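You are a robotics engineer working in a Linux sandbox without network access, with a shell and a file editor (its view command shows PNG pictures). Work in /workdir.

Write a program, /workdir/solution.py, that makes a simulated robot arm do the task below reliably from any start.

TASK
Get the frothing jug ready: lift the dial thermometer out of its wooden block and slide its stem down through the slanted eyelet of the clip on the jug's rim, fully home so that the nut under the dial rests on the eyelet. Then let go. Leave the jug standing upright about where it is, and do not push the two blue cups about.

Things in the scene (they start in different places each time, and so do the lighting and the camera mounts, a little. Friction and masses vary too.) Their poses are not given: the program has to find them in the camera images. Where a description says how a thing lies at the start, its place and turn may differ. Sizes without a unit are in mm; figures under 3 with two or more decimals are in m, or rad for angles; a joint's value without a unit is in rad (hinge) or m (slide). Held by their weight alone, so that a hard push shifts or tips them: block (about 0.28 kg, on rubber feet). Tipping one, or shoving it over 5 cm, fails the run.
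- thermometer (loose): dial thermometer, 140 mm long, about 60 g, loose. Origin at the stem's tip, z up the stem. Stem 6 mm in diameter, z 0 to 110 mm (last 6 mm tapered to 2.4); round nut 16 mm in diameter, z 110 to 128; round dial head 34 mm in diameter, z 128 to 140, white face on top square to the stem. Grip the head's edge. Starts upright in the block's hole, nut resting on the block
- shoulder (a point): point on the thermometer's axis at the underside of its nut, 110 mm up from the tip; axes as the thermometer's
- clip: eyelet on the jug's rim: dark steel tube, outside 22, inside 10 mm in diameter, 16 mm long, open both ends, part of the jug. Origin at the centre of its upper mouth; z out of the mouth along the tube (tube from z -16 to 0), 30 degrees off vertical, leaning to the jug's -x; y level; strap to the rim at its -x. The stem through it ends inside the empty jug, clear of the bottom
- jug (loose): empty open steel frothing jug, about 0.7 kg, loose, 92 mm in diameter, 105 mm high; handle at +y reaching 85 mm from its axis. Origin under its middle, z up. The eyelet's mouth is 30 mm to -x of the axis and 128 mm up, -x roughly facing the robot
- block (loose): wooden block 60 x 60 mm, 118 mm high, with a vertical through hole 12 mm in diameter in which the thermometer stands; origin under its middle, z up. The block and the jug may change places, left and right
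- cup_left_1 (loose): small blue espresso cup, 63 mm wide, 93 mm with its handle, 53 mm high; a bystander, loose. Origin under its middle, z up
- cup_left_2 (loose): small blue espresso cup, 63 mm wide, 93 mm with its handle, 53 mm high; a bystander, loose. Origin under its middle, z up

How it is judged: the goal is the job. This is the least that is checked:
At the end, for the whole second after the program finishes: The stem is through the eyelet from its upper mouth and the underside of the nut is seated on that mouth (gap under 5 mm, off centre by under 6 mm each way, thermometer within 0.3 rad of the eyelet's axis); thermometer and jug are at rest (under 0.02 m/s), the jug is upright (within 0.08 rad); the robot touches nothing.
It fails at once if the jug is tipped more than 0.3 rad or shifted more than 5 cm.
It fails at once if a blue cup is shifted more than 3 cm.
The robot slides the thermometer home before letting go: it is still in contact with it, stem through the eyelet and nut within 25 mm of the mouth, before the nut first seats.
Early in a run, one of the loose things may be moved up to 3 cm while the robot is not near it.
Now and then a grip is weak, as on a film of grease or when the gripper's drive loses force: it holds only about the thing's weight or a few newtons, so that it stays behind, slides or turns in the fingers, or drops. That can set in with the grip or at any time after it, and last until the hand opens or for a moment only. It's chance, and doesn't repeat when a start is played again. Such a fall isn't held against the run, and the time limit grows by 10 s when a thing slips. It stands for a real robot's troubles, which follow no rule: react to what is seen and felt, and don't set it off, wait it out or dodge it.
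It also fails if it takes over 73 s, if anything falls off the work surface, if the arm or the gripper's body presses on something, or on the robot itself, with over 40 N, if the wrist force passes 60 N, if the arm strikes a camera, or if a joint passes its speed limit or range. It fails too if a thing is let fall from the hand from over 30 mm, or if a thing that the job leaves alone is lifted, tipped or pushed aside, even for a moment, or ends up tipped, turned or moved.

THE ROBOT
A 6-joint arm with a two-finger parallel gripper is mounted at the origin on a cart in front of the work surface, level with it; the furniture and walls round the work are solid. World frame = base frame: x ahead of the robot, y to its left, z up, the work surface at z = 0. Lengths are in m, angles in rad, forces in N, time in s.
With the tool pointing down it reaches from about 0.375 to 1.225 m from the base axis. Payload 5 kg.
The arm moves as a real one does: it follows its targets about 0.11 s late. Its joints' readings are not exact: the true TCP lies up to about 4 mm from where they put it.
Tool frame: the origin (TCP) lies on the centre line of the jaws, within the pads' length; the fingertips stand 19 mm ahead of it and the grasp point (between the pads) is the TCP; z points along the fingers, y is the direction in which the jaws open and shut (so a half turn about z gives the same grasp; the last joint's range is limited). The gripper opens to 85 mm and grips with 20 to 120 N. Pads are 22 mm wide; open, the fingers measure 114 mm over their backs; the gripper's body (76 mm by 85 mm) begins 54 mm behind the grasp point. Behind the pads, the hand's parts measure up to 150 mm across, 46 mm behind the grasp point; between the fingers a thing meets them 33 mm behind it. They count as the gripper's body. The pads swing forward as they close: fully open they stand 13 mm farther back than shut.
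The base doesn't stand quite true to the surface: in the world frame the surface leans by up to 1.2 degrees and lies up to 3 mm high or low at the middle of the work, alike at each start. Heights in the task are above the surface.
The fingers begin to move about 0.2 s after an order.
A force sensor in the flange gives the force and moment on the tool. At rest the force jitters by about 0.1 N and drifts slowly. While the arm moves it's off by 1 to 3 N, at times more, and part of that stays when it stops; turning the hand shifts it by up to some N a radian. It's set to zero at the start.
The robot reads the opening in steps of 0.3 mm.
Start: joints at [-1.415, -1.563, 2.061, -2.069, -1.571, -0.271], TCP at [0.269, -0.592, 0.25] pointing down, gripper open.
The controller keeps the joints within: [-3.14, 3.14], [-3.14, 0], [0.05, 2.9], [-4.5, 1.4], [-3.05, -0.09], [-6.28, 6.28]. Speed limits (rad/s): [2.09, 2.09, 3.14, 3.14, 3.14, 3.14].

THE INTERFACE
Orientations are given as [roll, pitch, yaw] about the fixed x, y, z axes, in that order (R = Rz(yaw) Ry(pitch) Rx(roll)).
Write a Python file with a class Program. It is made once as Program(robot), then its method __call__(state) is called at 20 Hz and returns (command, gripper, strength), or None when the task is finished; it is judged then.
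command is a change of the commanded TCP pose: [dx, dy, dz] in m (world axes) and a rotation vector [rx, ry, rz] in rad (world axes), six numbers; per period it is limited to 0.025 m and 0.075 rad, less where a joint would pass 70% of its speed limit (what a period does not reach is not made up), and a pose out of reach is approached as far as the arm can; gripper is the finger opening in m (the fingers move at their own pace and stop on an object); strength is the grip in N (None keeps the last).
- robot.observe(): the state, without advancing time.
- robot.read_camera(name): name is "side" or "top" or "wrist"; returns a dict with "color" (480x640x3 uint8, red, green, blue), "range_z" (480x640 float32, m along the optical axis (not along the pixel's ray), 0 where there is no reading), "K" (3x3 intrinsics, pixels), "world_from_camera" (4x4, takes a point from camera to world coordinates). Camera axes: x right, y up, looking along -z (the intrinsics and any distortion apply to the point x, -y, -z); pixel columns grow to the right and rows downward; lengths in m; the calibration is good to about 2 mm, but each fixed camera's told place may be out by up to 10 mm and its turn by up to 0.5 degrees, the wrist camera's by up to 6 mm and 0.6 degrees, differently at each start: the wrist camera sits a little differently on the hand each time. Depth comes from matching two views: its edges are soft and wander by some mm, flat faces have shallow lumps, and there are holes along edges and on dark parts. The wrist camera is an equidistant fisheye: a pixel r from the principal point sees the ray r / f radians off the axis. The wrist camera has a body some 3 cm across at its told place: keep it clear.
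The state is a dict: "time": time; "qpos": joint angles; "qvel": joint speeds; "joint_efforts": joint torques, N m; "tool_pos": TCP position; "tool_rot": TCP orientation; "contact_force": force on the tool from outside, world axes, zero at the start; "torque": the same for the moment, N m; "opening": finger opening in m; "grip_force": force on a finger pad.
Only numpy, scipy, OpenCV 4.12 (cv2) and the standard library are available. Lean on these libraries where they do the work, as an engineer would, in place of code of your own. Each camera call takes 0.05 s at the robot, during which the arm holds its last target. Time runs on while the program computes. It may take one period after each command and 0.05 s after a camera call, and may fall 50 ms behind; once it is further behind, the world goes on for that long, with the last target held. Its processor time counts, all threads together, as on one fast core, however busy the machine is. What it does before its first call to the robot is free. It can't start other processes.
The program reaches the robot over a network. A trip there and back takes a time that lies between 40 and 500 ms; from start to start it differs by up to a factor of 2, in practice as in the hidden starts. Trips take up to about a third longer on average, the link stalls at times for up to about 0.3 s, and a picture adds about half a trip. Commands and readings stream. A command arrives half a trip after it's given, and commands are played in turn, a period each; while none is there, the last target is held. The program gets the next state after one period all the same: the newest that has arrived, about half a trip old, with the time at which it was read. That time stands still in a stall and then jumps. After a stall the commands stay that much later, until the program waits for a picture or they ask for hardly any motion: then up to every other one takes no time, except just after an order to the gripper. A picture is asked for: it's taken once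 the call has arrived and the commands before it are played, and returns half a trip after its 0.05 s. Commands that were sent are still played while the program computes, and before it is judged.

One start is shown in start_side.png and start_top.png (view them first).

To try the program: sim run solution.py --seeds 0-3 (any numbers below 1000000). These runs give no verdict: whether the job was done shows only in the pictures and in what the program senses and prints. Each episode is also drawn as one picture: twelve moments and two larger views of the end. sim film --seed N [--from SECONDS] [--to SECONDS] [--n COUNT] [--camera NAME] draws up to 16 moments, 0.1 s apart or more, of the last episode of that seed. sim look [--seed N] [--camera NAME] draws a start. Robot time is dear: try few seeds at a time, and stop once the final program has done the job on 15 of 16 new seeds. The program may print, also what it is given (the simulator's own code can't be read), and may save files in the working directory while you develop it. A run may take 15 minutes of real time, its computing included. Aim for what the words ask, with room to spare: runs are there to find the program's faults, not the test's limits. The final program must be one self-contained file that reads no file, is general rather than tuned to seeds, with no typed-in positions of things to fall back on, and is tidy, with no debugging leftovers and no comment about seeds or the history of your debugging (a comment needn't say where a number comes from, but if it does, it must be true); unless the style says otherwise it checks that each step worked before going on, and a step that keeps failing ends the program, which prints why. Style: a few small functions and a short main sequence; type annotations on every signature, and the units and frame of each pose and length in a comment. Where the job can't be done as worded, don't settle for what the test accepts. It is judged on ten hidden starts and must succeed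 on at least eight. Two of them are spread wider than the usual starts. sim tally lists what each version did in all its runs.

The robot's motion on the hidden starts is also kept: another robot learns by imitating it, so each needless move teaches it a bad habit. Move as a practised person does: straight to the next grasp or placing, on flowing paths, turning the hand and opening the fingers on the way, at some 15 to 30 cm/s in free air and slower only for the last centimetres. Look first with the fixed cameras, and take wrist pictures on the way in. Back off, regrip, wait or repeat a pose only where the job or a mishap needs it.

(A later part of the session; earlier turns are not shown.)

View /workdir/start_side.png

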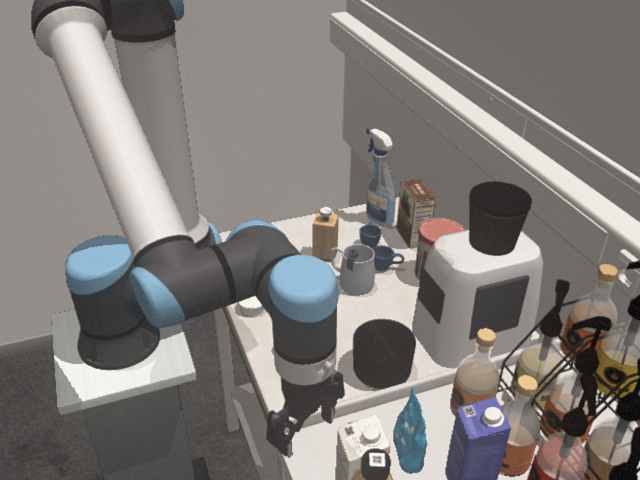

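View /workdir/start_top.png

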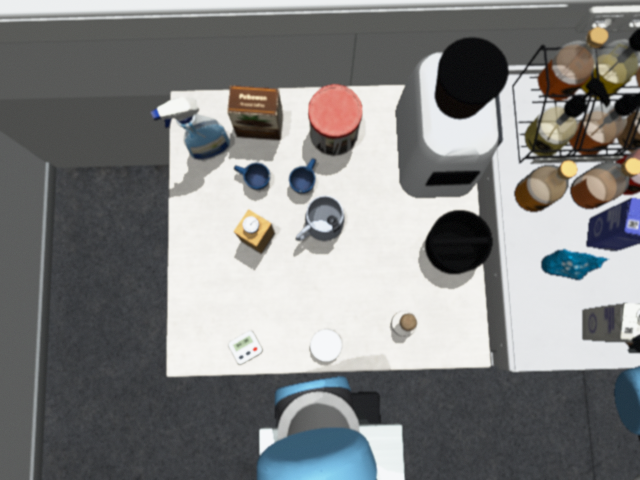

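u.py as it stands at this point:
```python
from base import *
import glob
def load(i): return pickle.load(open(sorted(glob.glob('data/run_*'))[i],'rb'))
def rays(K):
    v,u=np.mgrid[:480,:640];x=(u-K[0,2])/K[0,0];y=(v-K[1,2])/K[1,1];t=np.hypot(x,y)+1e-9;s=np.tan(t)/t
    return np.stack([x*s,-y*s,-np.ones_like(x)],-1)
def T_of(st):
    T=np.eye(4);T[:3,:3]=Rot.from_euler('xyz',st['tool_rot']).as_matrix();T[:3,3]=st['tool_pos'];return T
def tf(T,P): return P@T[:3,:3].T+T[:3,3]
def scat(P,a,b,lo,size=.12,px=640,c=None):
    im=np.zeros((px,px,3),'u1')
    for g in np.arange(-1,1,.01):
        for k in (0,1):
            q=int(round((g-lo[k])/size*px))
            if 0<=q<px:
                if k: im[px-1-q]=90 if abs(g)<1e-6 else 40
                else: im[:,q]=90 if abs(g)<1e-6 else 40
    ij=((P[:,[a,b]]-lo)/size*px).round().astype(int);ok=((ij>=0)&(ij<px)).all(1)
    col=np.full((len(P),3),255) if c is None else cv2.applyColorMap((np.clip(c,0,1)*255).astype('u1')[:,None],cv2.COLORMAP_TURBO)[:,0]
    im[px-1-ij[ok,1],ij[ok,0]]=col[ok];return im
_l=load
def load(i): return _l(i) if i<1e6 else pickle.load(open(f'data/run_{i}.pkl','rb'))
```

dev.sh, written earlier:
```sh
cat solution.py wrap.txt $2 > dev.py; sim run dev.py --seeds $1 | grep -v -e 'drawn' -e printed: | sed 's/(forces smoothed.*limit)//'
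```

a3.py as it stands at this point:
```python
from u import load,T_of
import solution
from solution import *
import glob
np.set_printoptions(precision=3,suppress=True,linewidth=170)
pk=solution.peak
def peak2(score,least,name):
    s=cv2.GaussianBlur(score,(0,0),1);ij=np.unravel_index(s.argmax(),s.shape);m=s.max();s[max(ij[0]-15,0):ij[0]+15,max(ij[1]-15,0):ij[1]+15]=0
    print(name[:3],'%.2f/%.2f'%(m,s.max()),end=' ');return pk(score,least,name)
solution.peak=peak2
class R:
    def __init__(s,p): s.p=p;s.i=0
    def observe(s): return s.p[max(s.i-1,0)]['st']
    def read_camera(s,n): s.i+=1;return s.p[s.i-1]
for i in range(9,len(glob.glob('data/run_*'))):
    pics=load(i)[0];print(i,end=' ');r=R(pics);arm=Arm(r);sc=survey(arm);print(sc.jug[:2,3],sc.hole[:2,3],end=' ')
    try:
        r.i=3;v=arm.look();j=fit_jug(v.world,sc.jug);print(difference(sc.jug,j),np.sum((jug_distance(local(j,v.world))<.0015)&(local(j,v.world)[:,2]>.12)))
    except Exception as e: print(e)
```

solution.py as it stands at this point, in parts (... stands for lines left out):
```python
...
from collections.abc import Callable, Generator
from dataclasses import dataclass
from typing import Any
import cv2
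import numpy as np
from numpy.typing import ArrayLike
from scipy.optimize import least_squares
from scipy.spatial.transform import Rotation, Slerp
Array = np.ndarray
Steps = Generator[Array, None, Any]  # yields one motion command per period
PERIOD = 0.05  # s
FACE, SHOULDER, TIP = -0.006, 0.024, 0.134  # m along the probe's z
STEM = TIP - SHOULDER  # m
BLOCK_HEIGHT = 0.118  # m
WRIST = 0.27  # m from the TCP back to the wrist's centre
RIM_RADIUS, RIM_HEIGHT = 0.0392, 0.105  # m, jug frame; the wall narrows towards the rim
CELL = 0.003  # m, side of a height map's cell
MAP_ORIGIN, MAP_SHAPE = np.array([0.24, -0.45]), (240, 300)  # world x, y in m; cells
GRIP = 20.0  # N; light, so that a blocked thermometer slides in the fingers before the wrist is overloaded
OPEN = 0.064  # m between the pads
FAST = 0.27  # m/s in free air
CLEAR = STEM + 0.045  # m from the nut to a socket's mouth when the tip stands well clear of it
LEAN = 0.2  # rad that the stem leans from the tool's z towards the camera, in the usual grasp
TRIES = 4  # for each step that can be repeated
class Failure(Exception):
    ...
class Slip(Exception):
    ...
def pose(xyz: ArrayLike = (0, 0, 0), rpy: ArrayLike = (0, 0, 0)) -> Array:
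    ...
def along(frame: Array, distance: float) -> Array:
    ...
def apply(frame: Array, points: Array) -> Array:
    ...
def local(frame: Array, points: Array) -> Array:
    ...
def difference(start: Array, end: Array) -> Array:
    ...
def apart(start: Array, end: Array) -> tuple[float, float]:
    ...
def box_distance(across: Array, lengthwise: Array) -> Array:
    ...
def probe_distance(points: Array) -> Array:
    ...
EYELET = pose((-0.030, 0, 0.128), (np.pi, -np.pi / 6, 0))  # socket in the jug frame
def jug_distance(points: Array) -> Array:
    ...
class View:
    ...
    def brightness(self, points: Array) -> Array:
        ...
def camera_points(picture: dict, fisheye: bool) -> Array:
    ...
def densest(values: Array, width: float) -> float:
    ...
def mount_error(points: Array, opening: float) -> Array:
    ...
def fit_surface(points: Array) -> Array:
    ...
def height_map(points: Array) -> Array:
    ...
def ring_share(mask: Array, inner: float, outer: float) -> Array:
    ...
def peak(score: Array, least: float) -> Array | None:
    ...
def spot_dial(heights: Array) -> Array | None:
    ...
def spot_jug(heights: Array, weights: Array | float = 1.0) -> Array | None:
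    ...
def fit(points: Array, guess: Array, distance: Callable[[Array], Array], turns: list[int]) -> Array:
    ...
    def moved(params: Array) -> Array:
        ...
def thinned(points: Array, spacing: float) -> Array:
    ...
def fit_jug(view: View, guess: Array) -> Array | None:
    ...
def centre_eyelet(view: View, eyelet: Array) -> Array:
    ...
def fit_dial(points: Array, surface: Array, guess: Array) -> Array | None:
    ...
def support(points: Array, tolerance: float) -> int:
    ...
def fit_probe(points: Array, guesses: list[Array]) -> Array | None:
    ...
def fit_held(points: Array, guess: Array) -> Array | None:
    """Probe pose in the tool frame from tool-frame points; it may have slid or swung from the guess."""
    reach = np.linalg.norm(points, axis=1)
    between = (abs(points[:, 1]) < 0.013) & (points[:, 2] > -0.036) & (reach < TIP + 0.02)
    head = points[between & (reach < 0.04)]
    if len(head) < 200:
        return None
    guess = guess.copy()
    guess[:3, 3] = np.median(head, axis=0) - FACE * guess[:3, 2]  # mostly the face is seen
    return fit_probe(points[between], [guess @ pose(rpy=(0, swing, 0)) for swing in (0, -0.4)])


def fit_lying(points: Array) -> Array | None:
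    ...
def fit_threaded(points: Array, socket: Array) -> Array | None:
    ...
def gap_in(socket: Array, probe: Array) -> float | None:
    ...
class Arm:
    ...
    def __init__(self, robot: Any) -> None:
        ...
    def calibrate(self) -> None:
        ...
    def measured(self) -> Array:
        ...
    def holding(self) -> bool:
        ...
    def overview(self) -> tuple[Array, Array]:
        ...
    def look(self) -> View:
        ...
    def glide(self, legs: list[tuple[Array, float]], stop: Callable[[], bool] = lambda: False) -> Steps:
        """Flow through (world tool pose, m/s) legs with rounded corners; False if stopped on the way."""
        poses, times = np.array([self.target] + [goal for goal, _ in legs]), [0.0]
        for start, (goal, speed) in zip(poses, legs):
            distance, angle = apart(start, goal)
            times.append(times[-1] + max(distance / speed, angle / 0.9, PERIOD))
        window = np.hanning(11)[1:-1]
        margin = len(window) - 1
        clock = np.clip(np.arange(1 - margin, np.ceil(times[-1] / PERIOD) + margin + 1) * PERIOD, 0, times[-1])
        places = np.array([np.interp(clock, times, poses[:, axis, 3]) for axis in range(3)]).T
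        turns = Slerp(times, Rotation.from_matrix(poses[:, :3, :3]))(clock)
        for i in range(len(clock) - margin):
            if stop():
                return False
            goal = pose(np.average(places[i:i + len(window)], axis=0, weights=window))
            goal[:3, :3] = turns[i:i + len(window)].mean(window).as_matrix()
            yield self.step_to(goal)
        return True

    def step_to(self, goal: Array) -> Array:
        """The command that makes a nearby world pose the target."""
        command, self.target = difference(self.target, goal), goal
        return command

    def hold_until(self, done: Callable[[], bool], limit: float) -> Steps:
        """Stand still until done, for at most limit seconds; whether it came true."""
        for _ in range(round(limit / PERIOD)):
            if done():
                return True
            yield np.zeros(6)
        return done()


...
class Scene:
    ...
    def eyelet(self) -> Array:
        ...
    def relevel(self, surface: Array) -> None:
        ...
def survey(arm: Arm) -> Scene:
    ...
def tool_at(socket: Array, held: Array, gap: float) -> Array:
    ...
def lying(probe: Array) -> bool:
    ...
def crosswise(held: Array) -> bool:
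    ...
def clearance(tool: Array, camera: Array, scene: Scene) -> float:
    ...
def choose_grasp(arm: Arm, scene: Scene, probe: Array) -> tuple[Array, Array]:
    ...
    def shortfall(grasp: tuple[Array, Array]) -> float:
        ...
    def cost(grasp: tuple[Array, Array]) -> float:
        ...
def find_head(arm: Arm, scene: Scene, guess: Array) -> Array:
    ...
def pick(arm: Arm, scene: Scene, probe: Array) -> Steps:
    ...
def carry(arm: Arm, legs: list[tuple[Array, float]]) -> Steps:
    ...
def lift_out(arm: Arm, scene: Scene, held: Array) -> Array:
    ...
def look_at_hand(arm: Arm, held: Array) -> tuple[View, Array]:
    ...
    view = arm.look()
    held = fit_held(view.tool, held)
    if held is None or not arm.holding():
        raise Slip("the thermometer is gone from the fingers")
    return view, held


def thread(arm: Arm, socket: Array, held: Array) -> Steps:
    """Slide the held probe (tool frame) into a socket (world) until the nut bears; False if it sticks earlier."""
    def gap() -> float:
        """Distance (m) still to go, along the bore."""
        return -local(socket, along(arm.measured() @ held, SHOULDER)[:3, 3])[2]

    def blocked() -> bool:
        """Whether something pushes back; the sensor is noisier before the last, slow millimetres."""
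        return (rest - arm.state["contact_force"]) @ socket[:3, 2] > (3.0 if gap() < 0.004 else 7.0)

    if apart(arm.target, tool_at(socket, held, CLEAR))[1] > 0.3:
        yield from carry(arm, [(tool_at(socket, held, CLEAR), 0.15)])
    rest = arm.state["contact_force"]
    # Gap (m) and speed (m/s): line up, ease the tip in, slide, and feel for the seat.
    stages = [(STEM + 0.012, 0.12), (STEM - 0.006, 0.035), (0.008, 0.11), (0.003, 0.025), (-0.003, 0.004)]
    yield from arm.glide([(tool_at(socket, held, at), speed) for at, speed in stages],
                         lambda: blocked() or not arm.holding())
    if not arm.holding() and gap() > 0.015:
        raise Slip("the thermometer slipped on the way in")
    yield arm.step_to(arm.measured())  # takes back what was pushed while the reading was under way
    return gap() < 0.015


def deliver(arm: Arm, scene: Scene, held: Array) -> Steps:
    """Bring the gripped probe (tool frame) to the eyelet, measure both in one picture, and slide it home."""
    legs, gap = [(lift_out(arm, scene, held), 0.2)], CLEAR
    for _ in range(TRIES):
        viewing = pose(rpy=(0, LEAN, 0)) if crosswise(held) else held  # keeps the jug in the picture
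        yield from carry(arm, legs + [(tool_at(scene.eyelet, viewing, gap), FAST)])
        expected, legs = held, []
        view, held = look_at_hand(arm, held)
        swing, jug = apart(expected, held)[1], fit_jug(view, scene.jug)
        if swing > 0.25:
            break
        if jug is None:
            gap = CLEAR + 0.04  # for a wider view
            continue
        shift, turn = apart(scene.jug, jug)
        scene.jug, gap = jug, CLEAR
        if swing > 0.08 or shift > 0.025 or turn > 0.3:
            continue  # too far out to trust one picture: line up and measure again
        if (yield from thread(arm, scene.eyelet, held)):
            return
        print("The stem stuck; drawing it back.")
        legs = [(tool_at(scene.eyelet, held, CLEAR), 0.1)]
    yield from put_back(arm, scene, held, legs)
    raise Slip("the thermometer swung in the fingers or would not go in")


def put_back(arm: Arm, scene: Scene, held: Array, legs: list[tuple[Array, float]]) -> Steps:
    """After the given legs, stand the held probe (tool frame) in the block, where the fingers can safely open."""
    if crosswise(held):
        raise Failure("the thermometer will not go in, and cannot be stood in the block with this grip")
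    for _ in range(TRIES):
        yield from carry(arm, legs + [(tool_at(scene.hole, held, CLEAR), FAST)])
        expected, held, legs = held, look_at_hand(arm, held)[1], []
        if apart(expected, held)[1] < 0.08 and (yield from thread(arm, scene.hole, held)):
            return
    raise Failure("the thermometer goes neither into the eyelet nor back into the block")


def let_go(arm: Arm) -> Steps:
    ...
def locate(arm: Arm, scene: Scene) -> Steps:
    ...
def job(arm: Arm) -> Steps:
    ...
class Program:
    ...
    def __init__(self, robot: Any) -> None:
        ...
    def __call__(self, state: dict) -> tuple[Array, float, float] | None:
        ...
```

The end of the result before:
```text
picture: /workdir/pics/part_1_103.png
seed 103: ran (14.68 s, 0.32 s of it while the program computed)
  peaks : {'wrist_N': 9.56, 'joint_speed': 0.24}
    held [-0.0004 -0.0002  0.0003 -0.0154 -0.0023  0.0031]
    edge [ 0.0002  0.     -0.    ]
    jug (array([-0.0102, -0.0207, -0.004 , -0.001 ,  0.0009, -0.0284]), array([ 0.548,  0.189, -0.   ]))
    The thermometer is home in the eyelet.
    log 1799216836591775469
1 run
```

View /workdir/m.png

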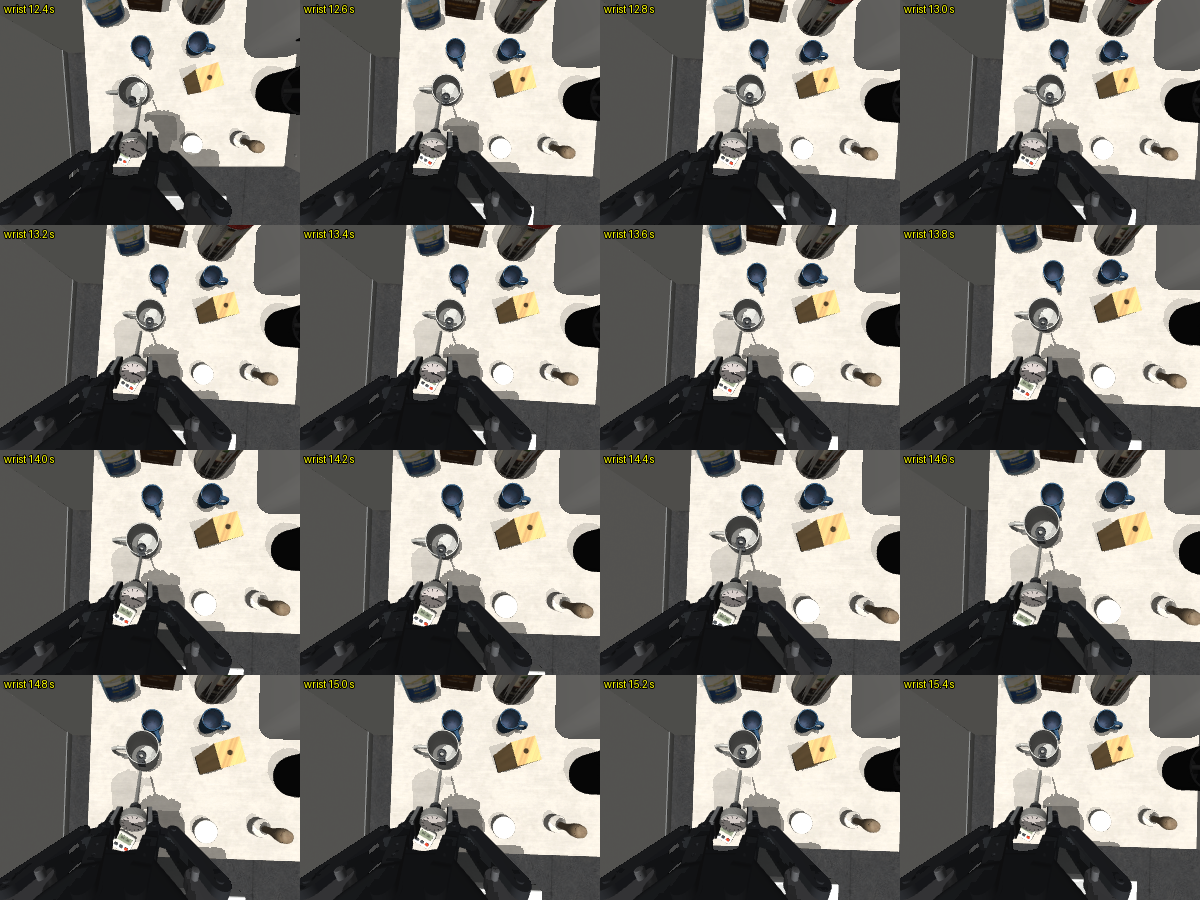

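```bash
cd /workdir; python3 -c "
import cv2,numpy as np
a=cv2.imread('pics/part_1_103.png');f=lambda k:cv2.resize(a[k//4*225:,k%4*300:][50:170,105:185],None,fx=5,fy=5,interpolation=cv2.INTER_CUBIC)
cv2.imwrite('m.png',np.vstack([np.hstack([f(k) for k in r]) for r in ((3,5,6,7),(8,9,10,11))]))"
cat > a8.py <<'E'
from u import load
from solution import *
import glob
exec('class R'+open('a3.py').read().split('class R')[1].split('for i in range(9')[0])
np.set_printoptions(precision=1,suppress=True,linewidth=170)
rng=np.random.default_rng(0)
for i in range(9,len(glob.glob('data/run_*'))):
    pics=load(i)[0];r=R(pics);arm=Arm(r);arm.calibrate();sc=survey(arm);r.i=3;v=arm.look()
    if not arm.holding(): continue
    j=fit_jug(v,sc.jug);h=fit_held(v.tool,pose((0,0,.002),(0,.2,0)))
    if j is None or h is None: print(i,'none');continue
    E=[];Hh=[]
    for k in range(8):
        m=rng.random(len(v.world))<.85;d=pose(rng.uniform(-.003,.003,3)*[1,1,0]);v2=View(v.picture,d@v.camera,apply(d,v.world[m]),v.tool[m])
        j2=fit_jug(v2,pose(rng.uniform(-.02,.02,3)*[1,1,0])@j);E.append(local(j@EYELET,(np.linalg.inv(d)@j2@EYELET)[:3,3]) if j2 is not None else [.099]*3)
        h2=fit_held(v2.tool,h@pose(rpy=(0,rng.uniform(-.05,.05),0)));Hh.append(local(along(h,TIP),along(h2,TIP)[:3,3]))
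    print(i,abs(np.array(E)).max(0)*1e3,abs(np.array(Hh)).max(0)*1e3,'stem pts',np.sum((abs(probe_distance(local(h,v.tool)))<.002)&(local(h,v.tool)[:,2]>.04)))
E
python3 a8.py
```

View /workdir/m.png

```text
9 [0.1 0.2 0.1] [0.1 0.2 0. ] stem pts 264
10 [0.  0.2 0.1] [0.1 0.1 0. ] stem pts 309
11 [0.  0.2 0. ] [0.  0.1 0. ] stem pts 299
12 [0.  0.2 0. ] [0.  0.4 0. ] stem pts 338
13 [0.  0.1 0. ] [0.1 0.3 0. ] stem pts 337
14 [0.  0.2 0.1] [0.  0.3 0. ] stem pts 264
15 [0.1 0.1 0.1] [0.1 0.2 0. ] stem pts 356
16 [0.1 0.1 0. ] [0.3 1.  0. ] stem pts 296
17 [0.  0.3 0. ] [0.1 0.4 0. ] stem pts 343
18 [0.2 0.1 0.1] [0.1 0.3 0. ] stem pts 312
19 [0.1 0.1 0.1] [0.1 0.1 0. ] stem pts 340
20 none
21 [0.2 0.3 0.1] [0.1 0.2 0. ] stem pts 286
22 [0.2 0.3 0.3] [0.  0.1 0. ] stem pts 312
23 [0.3 0.1 0. ] [0. 0. 0.] stem pts 334
24 [0.3 0.1 0. ] [0.1 0.2 0. ] stem pts 309
29 [0.2 0.2 0. ] [0.  0.2 0. ] stem pts 264
33 [0.  0.1 0. ] [0.1 0.4 0. ] stem pts 340
34 [0.3 0.2 0.1] [0.2 0.3 0. ] stem pts 291
35 [0.  0.2 0. ] [0.1 0.3 0. ] stem pts 350
37 [0.1 0.2 0. ] [0.  0.4 0. ] stem pts 314
38 [0.  0.2 0. ] [0.1 0.3 0. ] stem pts 326
39 [0.1 0.2 0.1] [0.1 0.2 0. ] stem pts 315
40 [0.2 0.1 0.1] [0.1 0.3 0. ] stem pts 287
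```

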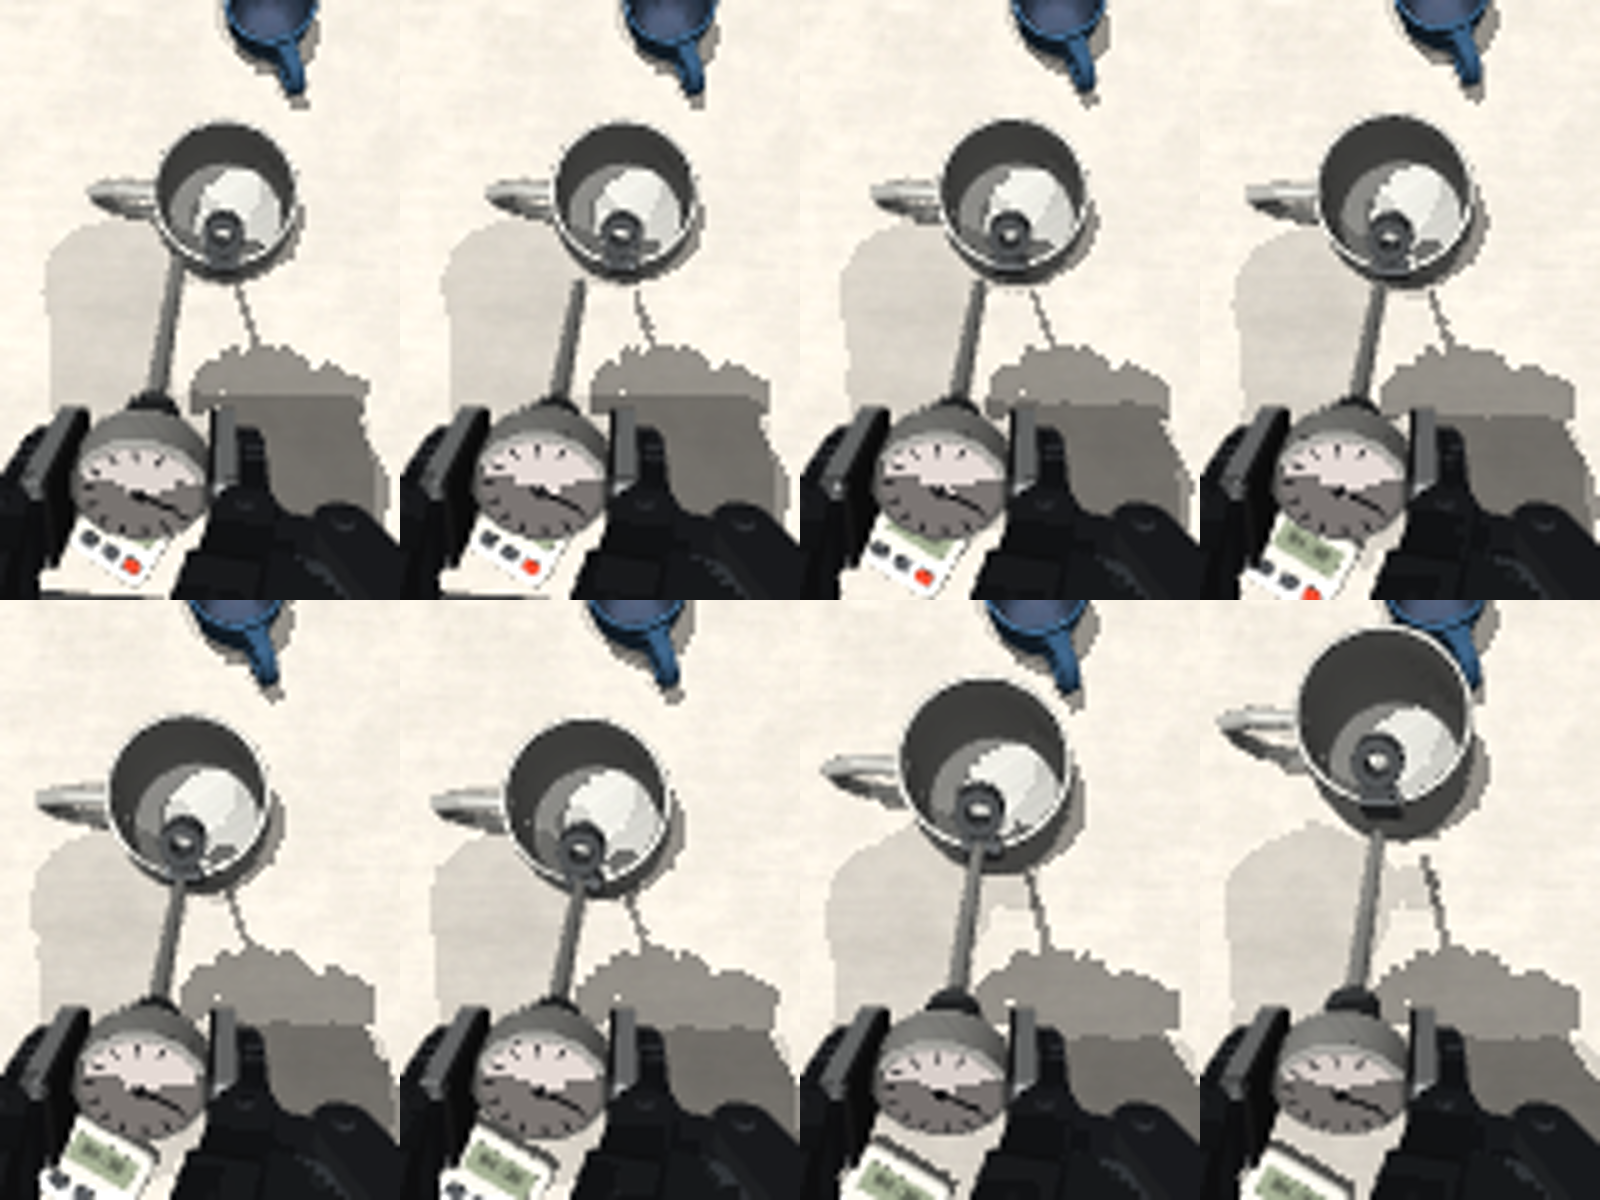

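```bash
cd /workdir; python3 - <<'E'
s=open('solution.py').read()
def rep(a,b):
    global s
    assert s.count(a)==1,a
    s=s.replace(a,b)
def between(a,b,new):
    global s
    i=s.index(a);j=s.index(b,i);s=s[:i]+new+s[j:]
between("def thread(","def deliver(",'''def push_in(arm: Arm, socket: Array, held: Array, stages: list[tuple[float, float]], limit: float) -> Steps:
    """Advance the held probe (tool frame) along a socket (world) through (gap in m, m/s) stages.

    Stops at a resistance of limit (N), or of less where the nut is due to bear. Returns the gap (m) reached.
    """
    def gap() -> float:
        return -local(socket, along(arm.measured() @ held, SHOULDER)[:3, 3])[2]

    def blocked() -> bool:
        return (rest - arm.state["contact_force"]) @ socket[:3, 2] > (3.0 if gap() < 0.004 else limit)

    rest = arm.state["contact_force"]
    legs = [(tool_at(socket, held, at), speed) for at, speed in stages]
    if (yield from arm.glide(legs, lambda: blocked() or not arm.holding())):
        return stages[-1][0]
    reached = gap()
    if not arm.holding() and reached > 0.015:
        raise Slip("the thermometer slipped on the way in")
    yield from arm.ease_off()
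    return reached


def enter(arm: Arm, socket: Array, held: Array) -> Steps:
    """Ease the tip into a socket (world). Returns the probe's pose in the tool frame, or None if the tip missed."""
    if apart(arm.target, tool_at(socket, held, CLEAR))[1] > 0.3:
        yield from carry(arm, [(tool_at(socket, held, CLEAR), 0.15)])
    rest, inside = arm.state["contact_force"], STEM - 0.009
    if (yield from push_in(arm, socket, held, [(STEM + 0.012, 0.12), (inside, 0.04)], 5.0)) != inside:
        return None
    held = look_at_hand(arm, held)[1]  # it may have turned in the fingers since it was measured
    tip = local(socket, along(arm.target @ held, TIP)[:3, 3])
    free = (rest - arm.state["contact_force"]) @ socket[:3, 2] < 4.0
    return held if free and np.hypot(tip[0], tip[1]) < 0.004 and tip[2] > 0.002 else None


def thread(arm: Arm, socket: Array, held: Array) -> Steps:
    """Slide the held probe (tool frame) into a socket (world) until the nut bears; else draw it back and say False."""
    entered = yield from enter(arm, socket, held)
    stages = [(0.008, 0.11), (0.003, 0.025), (-0.003, 0.004)]  # gap in m, m/s
    if entered is not None and (yield from push_in(arm, socket, entered, stages, 7.0)) < 0.015:
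        return True
    print("The stem missed the bore or stuck; drawing it back.")
    yield from carry(arm, [(tool_at(socket, held, CLEAR), 0.1)])
    return False


''')
rep('''        print("The stem stuck; drawing it back.")
        legs = [(tool_at(scene.eyelet, held, CLEAR), 0.1)]
    yield from put_back(arm, scene, held, legs)
''','''    yield from put_back(arm, scene, held)
''')
rep('''def put_back(arm: Arm, scene: Scene, held: Array, legs: list[tuple[Array, float]]) -> Steps:
    """After the given legs, stand the held''','''def put_back(arm: Arm, scene: Scene, held: Array) -> Steps:
    """Stand the held''')
rep("carry(arm, legs + [(tool_at(scene.hole, held, CLEAR), FAST)])","carry(arm, [(tool_at(scene.hole, held, CLEAR), FAST)])")
rep("expected, held, legs = held, look_at_hand(arm, held)[1], []","expected, held = held, look_at_hand(arm, held)[1]")
rep("(reach < TIP + 0.02)\n    head","(reach < TIP - 0.018)\n    head")
rep('''    def hold_until(''','''    def ease_off(self) -> Steps:
        """Take back what was commanded beyond the last reading, which was some time under way."""
        excess = difference(self.target, self.measured())[:3]
        count = int(np.linalg.norm(excess) / 0.008) + 1
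        for _ in range(count):
            yield self.step_to(pose(excess / count) @ self.target)

    def hold_until(''')
rep('''        """Flow through (world tool pose, m/s) legs with rounded corners; False if stopped on the way."""
''','''        """Flow through (world tool pose, m/s) legs with rounded corners; False if stopped on the way."""
''')
open('solution.py','w').write(s)
E
cat >> trace.txt <<'E'
_pi=push_in
def push_in(arm,so,h,st,l):
    r=yield from _pi(arm,so,h,st,l);print('push',round(r,4),local(so,along(arm.target@h,TIP)[:3,3]).round(4));return r
E
bash dev.sh 103,105,106 trace.txt
(cat trace.txt; cat <<'E'
_l=look_at_hand;_n=[0]
def look_at_hand(arm,held):
    v,h=_l(arm,held);_n[0]+=1
    return v,(h@pose(rpy=(0,ERR,0)) if _n[0]==1 else h)
E
) > d0.txt; for x in "0.07 103" "-0.05 110"; do set -- $x; (echo ERR=$1; cat d0.txt) > d.txt; bash dev.sh $2 d.txt; done; sim tally | tail -4
```

```text
seed 103: ran (15.74 s, 0.47 s of it while the program computed)
  peaks : {'wrist_N': 10.48, 'joint_speed': 0.24}
    held [-0.0001 -0.0003  0.0003 -0.0052 -0.0004  0.0011]
    edge [0.0008 0.0003 0.    ]
    jug (array([-0.0101, -0.0211, -0.0038, -0.0011,  0.001 , -0.0377]), array([ 0.548,  0.189, -0.   ]))
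    push 0.101 [ 0.    -0.     0.009]
    held [ 0.0001  0.0001  0.0001  0.0081 -0.0006 -0.0016]
    push -0.0003 [-0.     -0.      0.1103]
    The thermometer is home in the eyelet.
    log 1799216971768870057
seed 105: ran (15.95 s, 0.51 s of it while the program computed)
  peaks : {'wrist_N': 16.89, 'joint_speed': 0.38}
    held [-0.0005  0.0003  0.0003 -0.0016  0.0004  0.0003]
    edge [0.0005 0.     0.    ]
    jug (array([-0.0139, -0.0088, -0.0007,  0.0007, -0.0028,  0.0818]), array([ 0.607, -0.033, -0.002]))
    push 0.101 [-0.    -0.     0.009]
    held [-0.0001 -0.0002  0.      0.0064  0.0025 -0.0013]
    push 0.0008 [-0.     -0.      0.1092]
    The thermometer is home in the eyelet.
    log 1799216971543731145
seed 106: ran (20.47 s, 0.61 s of it while the program computed)
  peaks : {'wrist_N': 12.16, 'joint_speed': 0.35}
    Starting over: the thermometer slipped out of the fingers.
    held [-0.0005 -0.0006  0.0007 -0.0069 -0.0016  0.0014]
    edge [0. 0. 0.]
    jug (array([-0.0066,  0.0089, -0.0052,  0.001 ,  0.0032,  0.0085]), array([0.509, 0.237, 0.001]))
    push 0.101 [ 0.    -0.     0.009]
    held [-0.0001  0.0001  0.     -0.0025  0.0011  0.0005]
    push -0.0008 [-0.      0.      0.1108]
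    The thermometer is home in the eyelet.
    log 1799216971688359263
3 run
seed 103: ran (18.77 s, 0.39 s of it while the program computed)
  peaks : {'wrist_N': 11.89, 'joint_speed': 0.24}
    held [-0.0013 -0.0002  0.0005 -0.0097 -0.0034  0.002 ]
    edge [0.0005 0.0002 0.    ]
    jug (array([-0.0101, -0.0211, -0.004 , -0.0011,  0.0011, -0.0396]), array([ 0.548,  0.189, -0.   ]))
    push 0.1092 [-0.0001 -0.      0.0008]
    The stem missed the bore or stuck; drawing it back.
    held [-0.0001  0.      0.     -0.0026 -0.0551  0.0012]
    edge [ 0.0008 -0.0005  0.    ]
    jug (array([ 0.0138,  0.0002, -0.0001,  0.0002, -0.0001,  0.0009]), array([ 0.562,  0.189, -0.   ]))
    push 0.101 [-0.    -0.     0.009]
    held [-0.      0.0001  0.      0.0075 -0.0031 -0.0016]
    push -0.0001 [-0.     -0.      0.1101]
    The thermometer is home in the eyelet.
    log 1799217024596188162
1 run
seed 110: ran (18.28 s, 0.56 s of it while the program computed)
  peaks : {'wrist_N': 9.23, 'joint_speed': 0.29}
    held [-0.0011 -0.      0.0005  0.0014 -0.0035 -0.0003]
    edge [ 0.0007  0.     -0.    ]
    jug (array([ 0.0113,  0.0091, -0.0014,  0.0019,  0.0005, -0.0229]), array([0.683, 0.12 , 0.001]))
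    push 0.1095 [-0.0001  0.      0.0005]
    The stem missed the bore or stuck; drawing it back.
    held [ 0.     -0.      0.0001  0.0074  0.0537 -0.0012]
    edge [ 0.0003 -0.0003  0.    ]
    jug (array([ 0.0129, -0.0014, -0.0005, -0.0001, -0.0001,  0.017 ]), array([0.696, 0.119, 0.001]))
    push 0.101 [ 0.    -0.     0.009]
    held [-0.0001  0.0001  0.0001 -0.0074 -0.0019  0.0015]
    push 0.0009 [-1.000e-04  0.000e+00  1.091e-01]
    The thermometer is home in the eyelet.
    log 1799217062119569476
1 run
version 25, dev.py: 3 runs, on seeds 103,105-106; peak wrist force 17 N, highest fall 0 mm, largest shift of a thing to be left alone 2 mm
version 26, dev.py: 1 runs, on seeds 103; peak wrist force 12 N, highest fall 0 mm, largest shift of a thing to be left alone 16 mm
version 27, dev.py: 1 runs, on seeds 110; peak wrist force 9 N, highest fall 0 mm, largest shift of a thing to be left alone 14 mm
The program as it stands hasn't run.
```

```bash
cd /workdir; cat > a9.py <<'E'
from u import *
pics,log=load(1799216971688359263)
k=[i for i,(s,_) in enumerate(log) if s['opening']<.05][0]
for s,t in log[k:k+24]: print('%.2f z %.4f open %.4f grip %.1f'%(s['time'],s['tool_pos'][2],s['opening'],s['grip_force']),s['contact_force'].round(1))
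pics,log=load(1799216971543731145)
k=np.argmax([np.linalg.norm(s['contact_force']) for s,_ in log])
for s,t in log[k-9:k+8]: print('%.2f z %.4f open %.4f grip %.1f'%(s['time'],s['tool_pos'][2],s['opening'],s['grip_force']),s['contact_force'].round(1))
print([ round(max(np.linalg.norm(s['contact_force']) for s,_ in l[:[i for i,(s,_) in enumerate(l) if s['grip_force']>10][0]+12]),1) for l in [load(i)[1] for i in range(9,len(glob.glob('data/run_*')))]])
E
python3 a9.py
```

```text
5.55 z 0.1447 open 0.0495 grip 0.0 [-1.  -0.2  1.3]
5.59 z 0.1447 open 0.0432 grip 0.0 [-1.1 -0.5  1.3]
5.65 z 0.1447 open 0.0345 grip 0.9 [0.5 1.6 3.6]
5.69 z 0.1448 open 0.0329 grip 21.5 [-0.3  0.5  3. ]
5.75 z 0.1448 open 0.0329 grip 21.5 [-0.8  0.9  3. ]
5.80 z 0.1448 open 0.0329 grip 21.5 [-0.5  0.8  3.5]
5.85 z 0.1448 open 0.0329 grip 21.5 [-0.6  0.6  3.2]
5.90 z 0.1448 open 0.0329 grip 21.5 [-1.   0.5  3.3]
5.95 z 0.1448 open 0.0337 grip 6.6 [-1.4 -0.7  1.3]
6.00 z 0.1449 open 0.0337 grip 3.7 [-1.5 -0.3  1.2]
6.05 z 0.1453 open 0.0337 grip 3.7 [-1.5 -0.7  0. ]
6.10 z 0.1467 open 0.0337 grip 3.5 [-1.  -0.3 -0.6]
6.15 z 0.1493 open 0.0337 grip 3.4 [-0.7 -1.2 -0.7]
6.20 z 0.1536 open 0.0337 grip 3.3 [-0.6 -0.8 -1.3]
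6.25 z 0.1597 open 0.0337 grip 2.4 [-0.  -0.8 -0.6]
6.30 z 0.1673 open 0.0337 grip 1.0 [-1.3 -1.   0.5]
6.35 z 0.1762 open 0.0267 grip 0.0 [-0.6 -1.2 -0.3]
6.40 z 0.1857 open 0.0185 grip 0.0 [-0.8 -0.4  1.4]
6.45 z 0.1955 open 0.0106 grip 0.0 [-0.9 -1.3  0. ]
6.50 z 0.2055 open 0.0024 grip 0.0 [-1.6 -2.1  0.4]
6.55 z 0.2154 open 0.0000 grip 0.0 [-2.  -0.5  0.2]
6.60 z 0.2248 open 0.0000 grip 0.0 [-1.2  0.5  3.2]
6.65 z 0.2308 open 0.0000 grip 0.0 [-1.5 -0.8  3.7]
6.70 z 0.2334 open 0.0000 grip 0.0 [-1.5 -1.1  1.7]
12.47 z 0.1495 open 0.0332 grip 20.9 [-8.3 -2.7 -2.3]
12.52 z 0.1494 open 0.0332 grip 21.3 [-11.9  -2.4   1.9]
12.57 z 0.1493 open 0.0332 grip 21.4 [-12.1  -2.7   3.6]
12.62 z 0.1493 open 0.0332 grip 21.4 [-12.7  -2.5   5.2]
12.67 z 0.1492 open 0.0332 grip 21.6 [-12.8  -2.5   6.7]
12.72 z 0.1491 open 0.0332 grip 21.7 [-13.4  -2.4   8.3]
12.77 z 0.1491 open 0.0332 grip 21.8 [-13.3  -2.5   9.5]
12.82 z 0.1490 open 0.0332 grip 21.9 [-13.9  -2.3  11.2]
12.87 z 0.1490 open 0.0332 grip 22.0 [-14.   -2.5  12.9]
12.92 z 0.1489 open 0.0332 grip 22.1 [-14.6  -2.7  14.6]
12.97 z 0.1489 open 0.0332 grip 22.0 [-13.4  -2.4  12.7]
13.02 z 0.1490 open 0.0332 grip 20.9 [-8.4 -2.5 -2.6]
13.07 z 0.1491 open 0.0332 grip 20.9 [-7.6 -3.6 -2.4]
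13.12 z 0.1493 open 0.0332 grip 20.9 [-7.8 -3.6 -2.5]
13.16 z 0.1494 open 0.0332 grip 20.9 [-7.4 -3.8 -1.9]
13.22 z 0.1494 open 0.0389 grip 0.0 [-8.2 -2.2 -1.9]
13.27 z 0.1494 open 0.0462 grip 0.0 [-8.2 -2.1 -2.1]
[np.float64(5.2), np.float64(5.3), np.float64(4.3), np.float64(8.4), np.float64(8.4), np.float64(3.7), np.float64(4.6), np.float64(4.5), np.float64(4.1), np.float64(4.7), np.float64(3.4), np.float64(4.1), np.float64(8.3), np.float64(3.5), np.float64(5.2), np.float64(5.5), np.float64(12.2), np.float64(4.3), np.float64(6.7), np.float64(9.3), np.float64(7.2), np.float64(8.8), np.float64(5.8), np.float64(7.5), np.float64(6.0), np.float64(4.8), np.float64(4.2), np.float64(8.0), np.float64(4.9), np.float64(4.5), np.float64(4.7), np.float64(5.1), np.float64(6.5), np.float64(3.9), np.float64(4.9), np.float64(4.6), np.float64(5.2)]
```

```bash
cd /workdir; sed -i 's/STEM - 0.009$/STEM - 0.006/; s/(inside, 0.04)/(inside, 0.035)/; s/tip\[2\] > 0.002 else/tip[2] > 0 else/' solution.py; awk 'length>120' solution.py; sed -n '/^def push_in/,/^def put_back/p' solution.py; sim run solution.py --seeds 200-215 | grep -v -e drawn -e printed: | sed 's/(forces smoothed.*limit)//'; sim tally | tail -1
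python3 -c "
import cv2,glob,numpy as np
a=[cv2.imread(glob.glob(f'pics/film_*_{s}.png')[-1])[675:,:600][60:360,110:460] for s in range(200,216)]
cv2.imwrite('m.png',cv2.resize(np.vstack([np.hstack(a[i:i+4]) for i in range(0,16,4)]),None,fx=1.35,fy=1.35))"
```

View /workdir/m.png

```text
def push_in(arm: Arm, socket: Array, held: Array, stages: list[tuple[float, float]], limit: float) -> Steps:
    """Advance the held probe (tool frame) along a socket (world) through (gap in m, m/s) stages.

    Stops at a resistance of limit (N), or of less where the nut is due to bear. Returns the gap (m) reached.
    """
    def gap() -> float:
        return -local(socket, along(arm.measured() @ held, SHOULDER)[:3, 3])[2]

    def blocked() -> bool:
        return (rest - arm.state["contact_force"]) @ socket[:3, 2] > (3.0 if gap() < 0.004 else limit)

    rest = arm.state["contact_force"]
    legs = [(tool_at(socket, held, at), speed) for at, speed in stages]
    if (yield from arm.glide(legs, lambda: blocked() or not arm.holding())):
        return stages[-1][0]
    reached = gap()
    if not arm.holding() and reached > 0.015:
        raise Slip("the thermometer slipped on the way in")
    yield from arm.ease_off()
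    return reached


def enter(arm: Arm, socket: Array, held: Array) -> Steps:
    """Ease the tip into a socket (world). Returns the probe's pose in the tool frame, or None if the tip missed."""
    if apart(arm.target, tool_at(socket, held, CLEAR))[1] > 0.3:
        yield from carry(arm, [(tool_at(socket, held, CLEAR), 0.15)])
    rest, inside = arm.state["contact_force"], STEM - 0.006
    if (yield from push_in(arm, socket, held, [(STEM + 0.012, 0.12), (inside, 0.035)], 5.0)) != inside:
        return None
    held = look_at_hand(arm, held)[1]  # it may have turned in the fingers since it was measured
    tip = local(socket, along(arm.target @ held, TIP)[:3, 3])
    free = (rest - arm.state["contact_force"]) @ socket[:3, 2] < 4.0
    return held if free and np.hypot(tip[0], tip[1]) < 0.004 and tip[2] > 0 else None


def thread(arm: Arm, socket: Array, held: Array) -> Steps:
    """Slide the held probe (tool frame) into a socket (world) until the nut bears; else draw it back and say False."""
    entered = yield from enter(arm, socket, held)
    stages = [(0.008, 0.11), (0.003, 0.025), (-0.003, 0.004)]  # gap in m, m/s
    if entered is not None and (yield from push_in(arm, socket, entered, stages, 7.0)) < 0.015:
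        return True
    print("The stem missed the bore or stuck; drawing it back.")
    yield from carry(arm, [(tool_at(socket, held, CLEAR), 0.1)])
    return False


def deliver(arm: Arm, scene: Scene, held: Array) -> Steps:
    """Bring the gripped probe (tool frame) to the eyelet, measure both in one picture, and slide it home."""
    legs, gap = [(lift_out(arm, scene, held), 0.2)], CLEAR
    for _ in range(TRIES):
        viewing = pose(rpy=(0, LEAN, 0)) if crosswise(held) else held  # keeps the jug in the picture
        yield from carry(arm, legs + [(tool_at(scene.eyelet, viewing, gap), FAST)])
        expected, legs = held, []
        view, held = look_at_hand(arm, held)
        swing, jug = apart(expected, held)[1], fit_jug(view, scene.jug)
        if swing > 0.25:
            break
        if jug is None:
            gap = CLEAR + 0.04  # for a wider view
            continue
        shift, turn = apart(scene.jug, jug)
        scene.jug, gap = jug, CLEAR
        if swing > 0.08 or shift > 0.025 or turn > 0.3:
            continue  # too far out to trust one picture: line up and measure again
        if (yield from thread(arm, scene.eyelet, held)):
            return
    yield from put_back(arm, scene, held)
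    raise Slip("the thermometer swung in the fingers or would not go in")


def put_back(arm: Arm, scene: Scene, held: Array) -> Steps:
seed 200: ran (16.23 s, 0.38 s of it while the program computed)
  peaks : {'wrist_N': 11.11, 'joint_speed': 0.34}
    The thermometer is home in the eyelet.
seed 201: ran (15.85 s, 0.33 s of it while the program computed)
  peaks : {'wrist_N': 8.32, 'joint_speed': 0.38}
    The thermometer is home in the eyelet.
seed 202: ran (19.48 s, 0.53 s of it while the program computed)
  peaks : {'wrist_N': 11.16, 'joint_speed': 0.51}
    Starting over: the thermometer slipped out of the fingers.
    The thermometer is home in the eyelet.
seed 203: ran (15.55 s, 0.51 s of it while the program computed)
  peaks : {'wrist_N': 9.93, 'joint_speed': 0.38}
    The thermometer is home in the eyelet.
seed 204: ran (15.66 s, 0.25 s of it while the program computed)
  peaks : {'wrist_N': 10.65, 'joint_speed': 0.44}
    The thermometer is home in the eyelet.
seed 205: ran (14.84 s, 0.39 s of it while the program computed)
  peaks : {'wrist_N': 8.18, 'joint_speed': 0.38}
    The thermometer is home in the eyelet.
seed 206: ran (15.49 s, 0.68 s of it while the program computed)
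  peaks : {'wrist_N': 8.04, 'joint_speed': 0.46}
    The thermometer is home in the eyelet.
seed 207: ran (15.4 s, 0.33 s of it while the program computed)
  peaks : {'wrist_N': 13.24, 'joint_speed': 0.4}
    The thermometer is home in the eyelet.
seed 208: ran (16.63 s, 0.43 s of it while the program computed)
  peaks : {'wrist_N': 11.0, 'joint_speed': 0.48}
    The thermometer is home in the eyelet.
seed 209: ran (14.37 s, 0.38 s of it while the program computed)
  peaks : {'wrist_N': 7.79, 'joint_speed': 0.25}
    The thermometer is home in the eyelet.
seed 210: ran (15.1 s, 0.38 s of it while the program computed)
  peaks : {'wrist_N': 9.44, 'joint_speed': 0.32}
    The thermometer is home in the eyelet.
seed 211: ran (15.45 s, 0.36 s of it while the program computed)
  peaks : {'wrist_N': 10.12, 'joint_speed': 0.34}
    The thermometer is home in the eyelet.
seed 212: ran (14.79 s, 0.37 s of it while the program computed)
  peaks : {'wrist_N': 12.01, 'joint_speed': 0.26}
    The thermometer is home in the eyelet.
seed 213: ran (14.27 s, 0.66 s of it while the program computed)
  peaks : {'wrist_N': 10.67, 'joint_speed': 0.37}
    The thermometer is home in the eyelet.
seed 214: ran (14.74 s, 0.35 s of it while the program computed)
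  peaks : {'wrist_N': 7.66, 'joint_speed': 0.47}
    The thermometer is home in the eyelet.
seed 215: ran (14.78 s, 0.38 s of it while the program computed)
  peaks : {'wrist_N': 9.95, 'joint_speed': 0.44}
    The thermometer is home in the eyelet.
16 run
version 28, solution.py as it stands: 16 runs, on seeds 200-215; peak wrist force 13 N, highest fall 0 mm, largest shift of a thing to be left alone 2 mm
```

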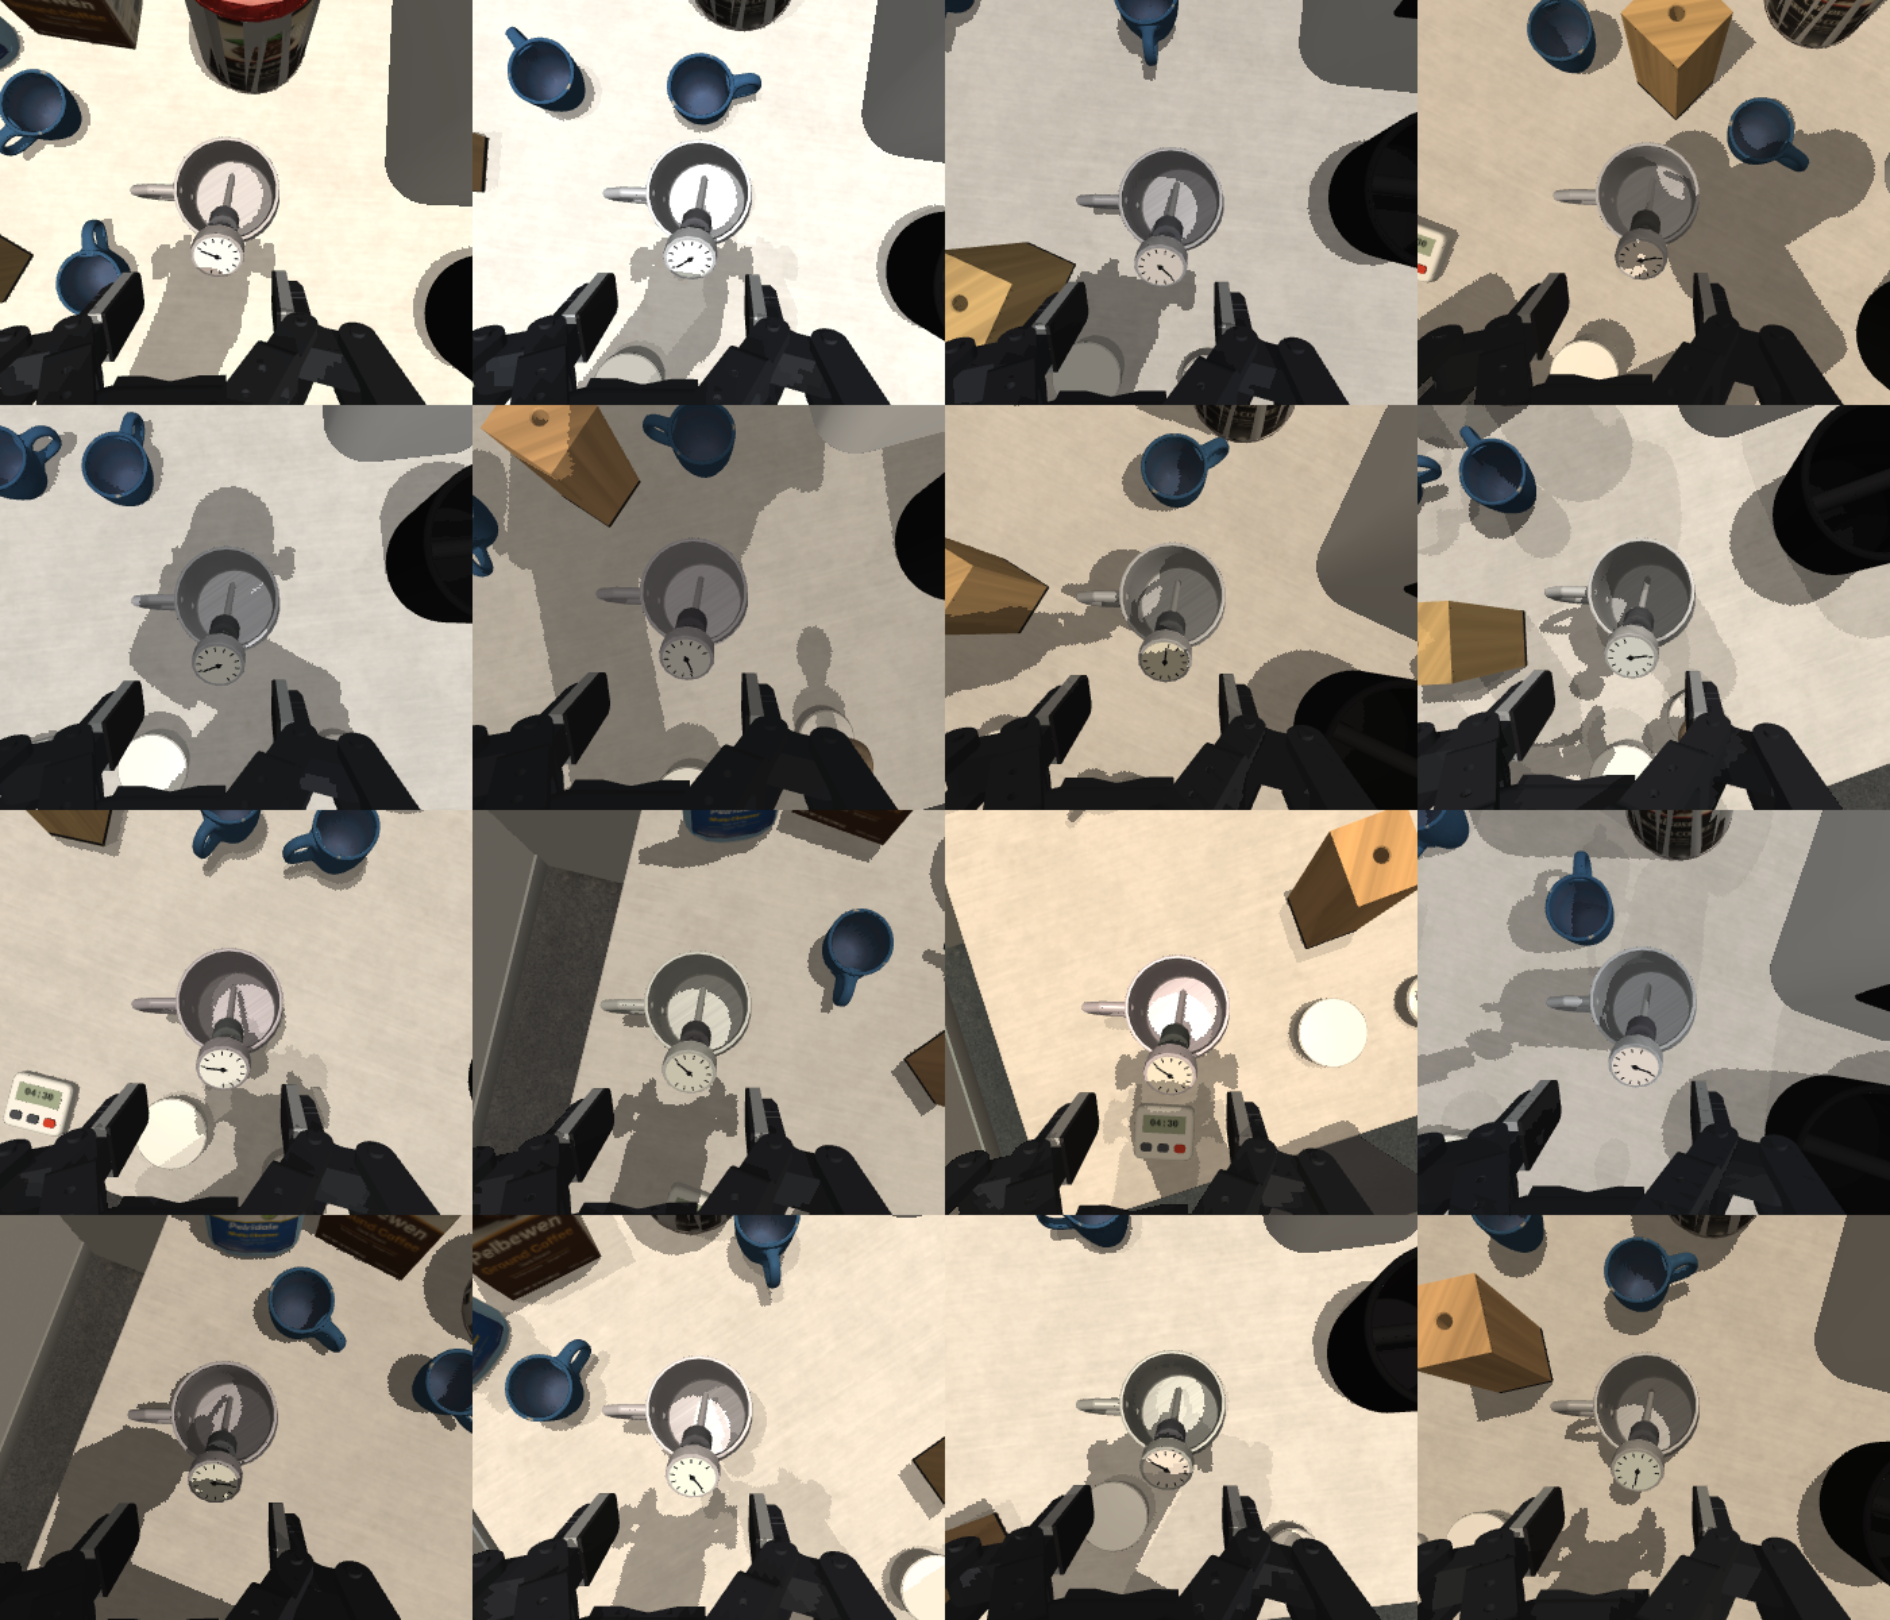

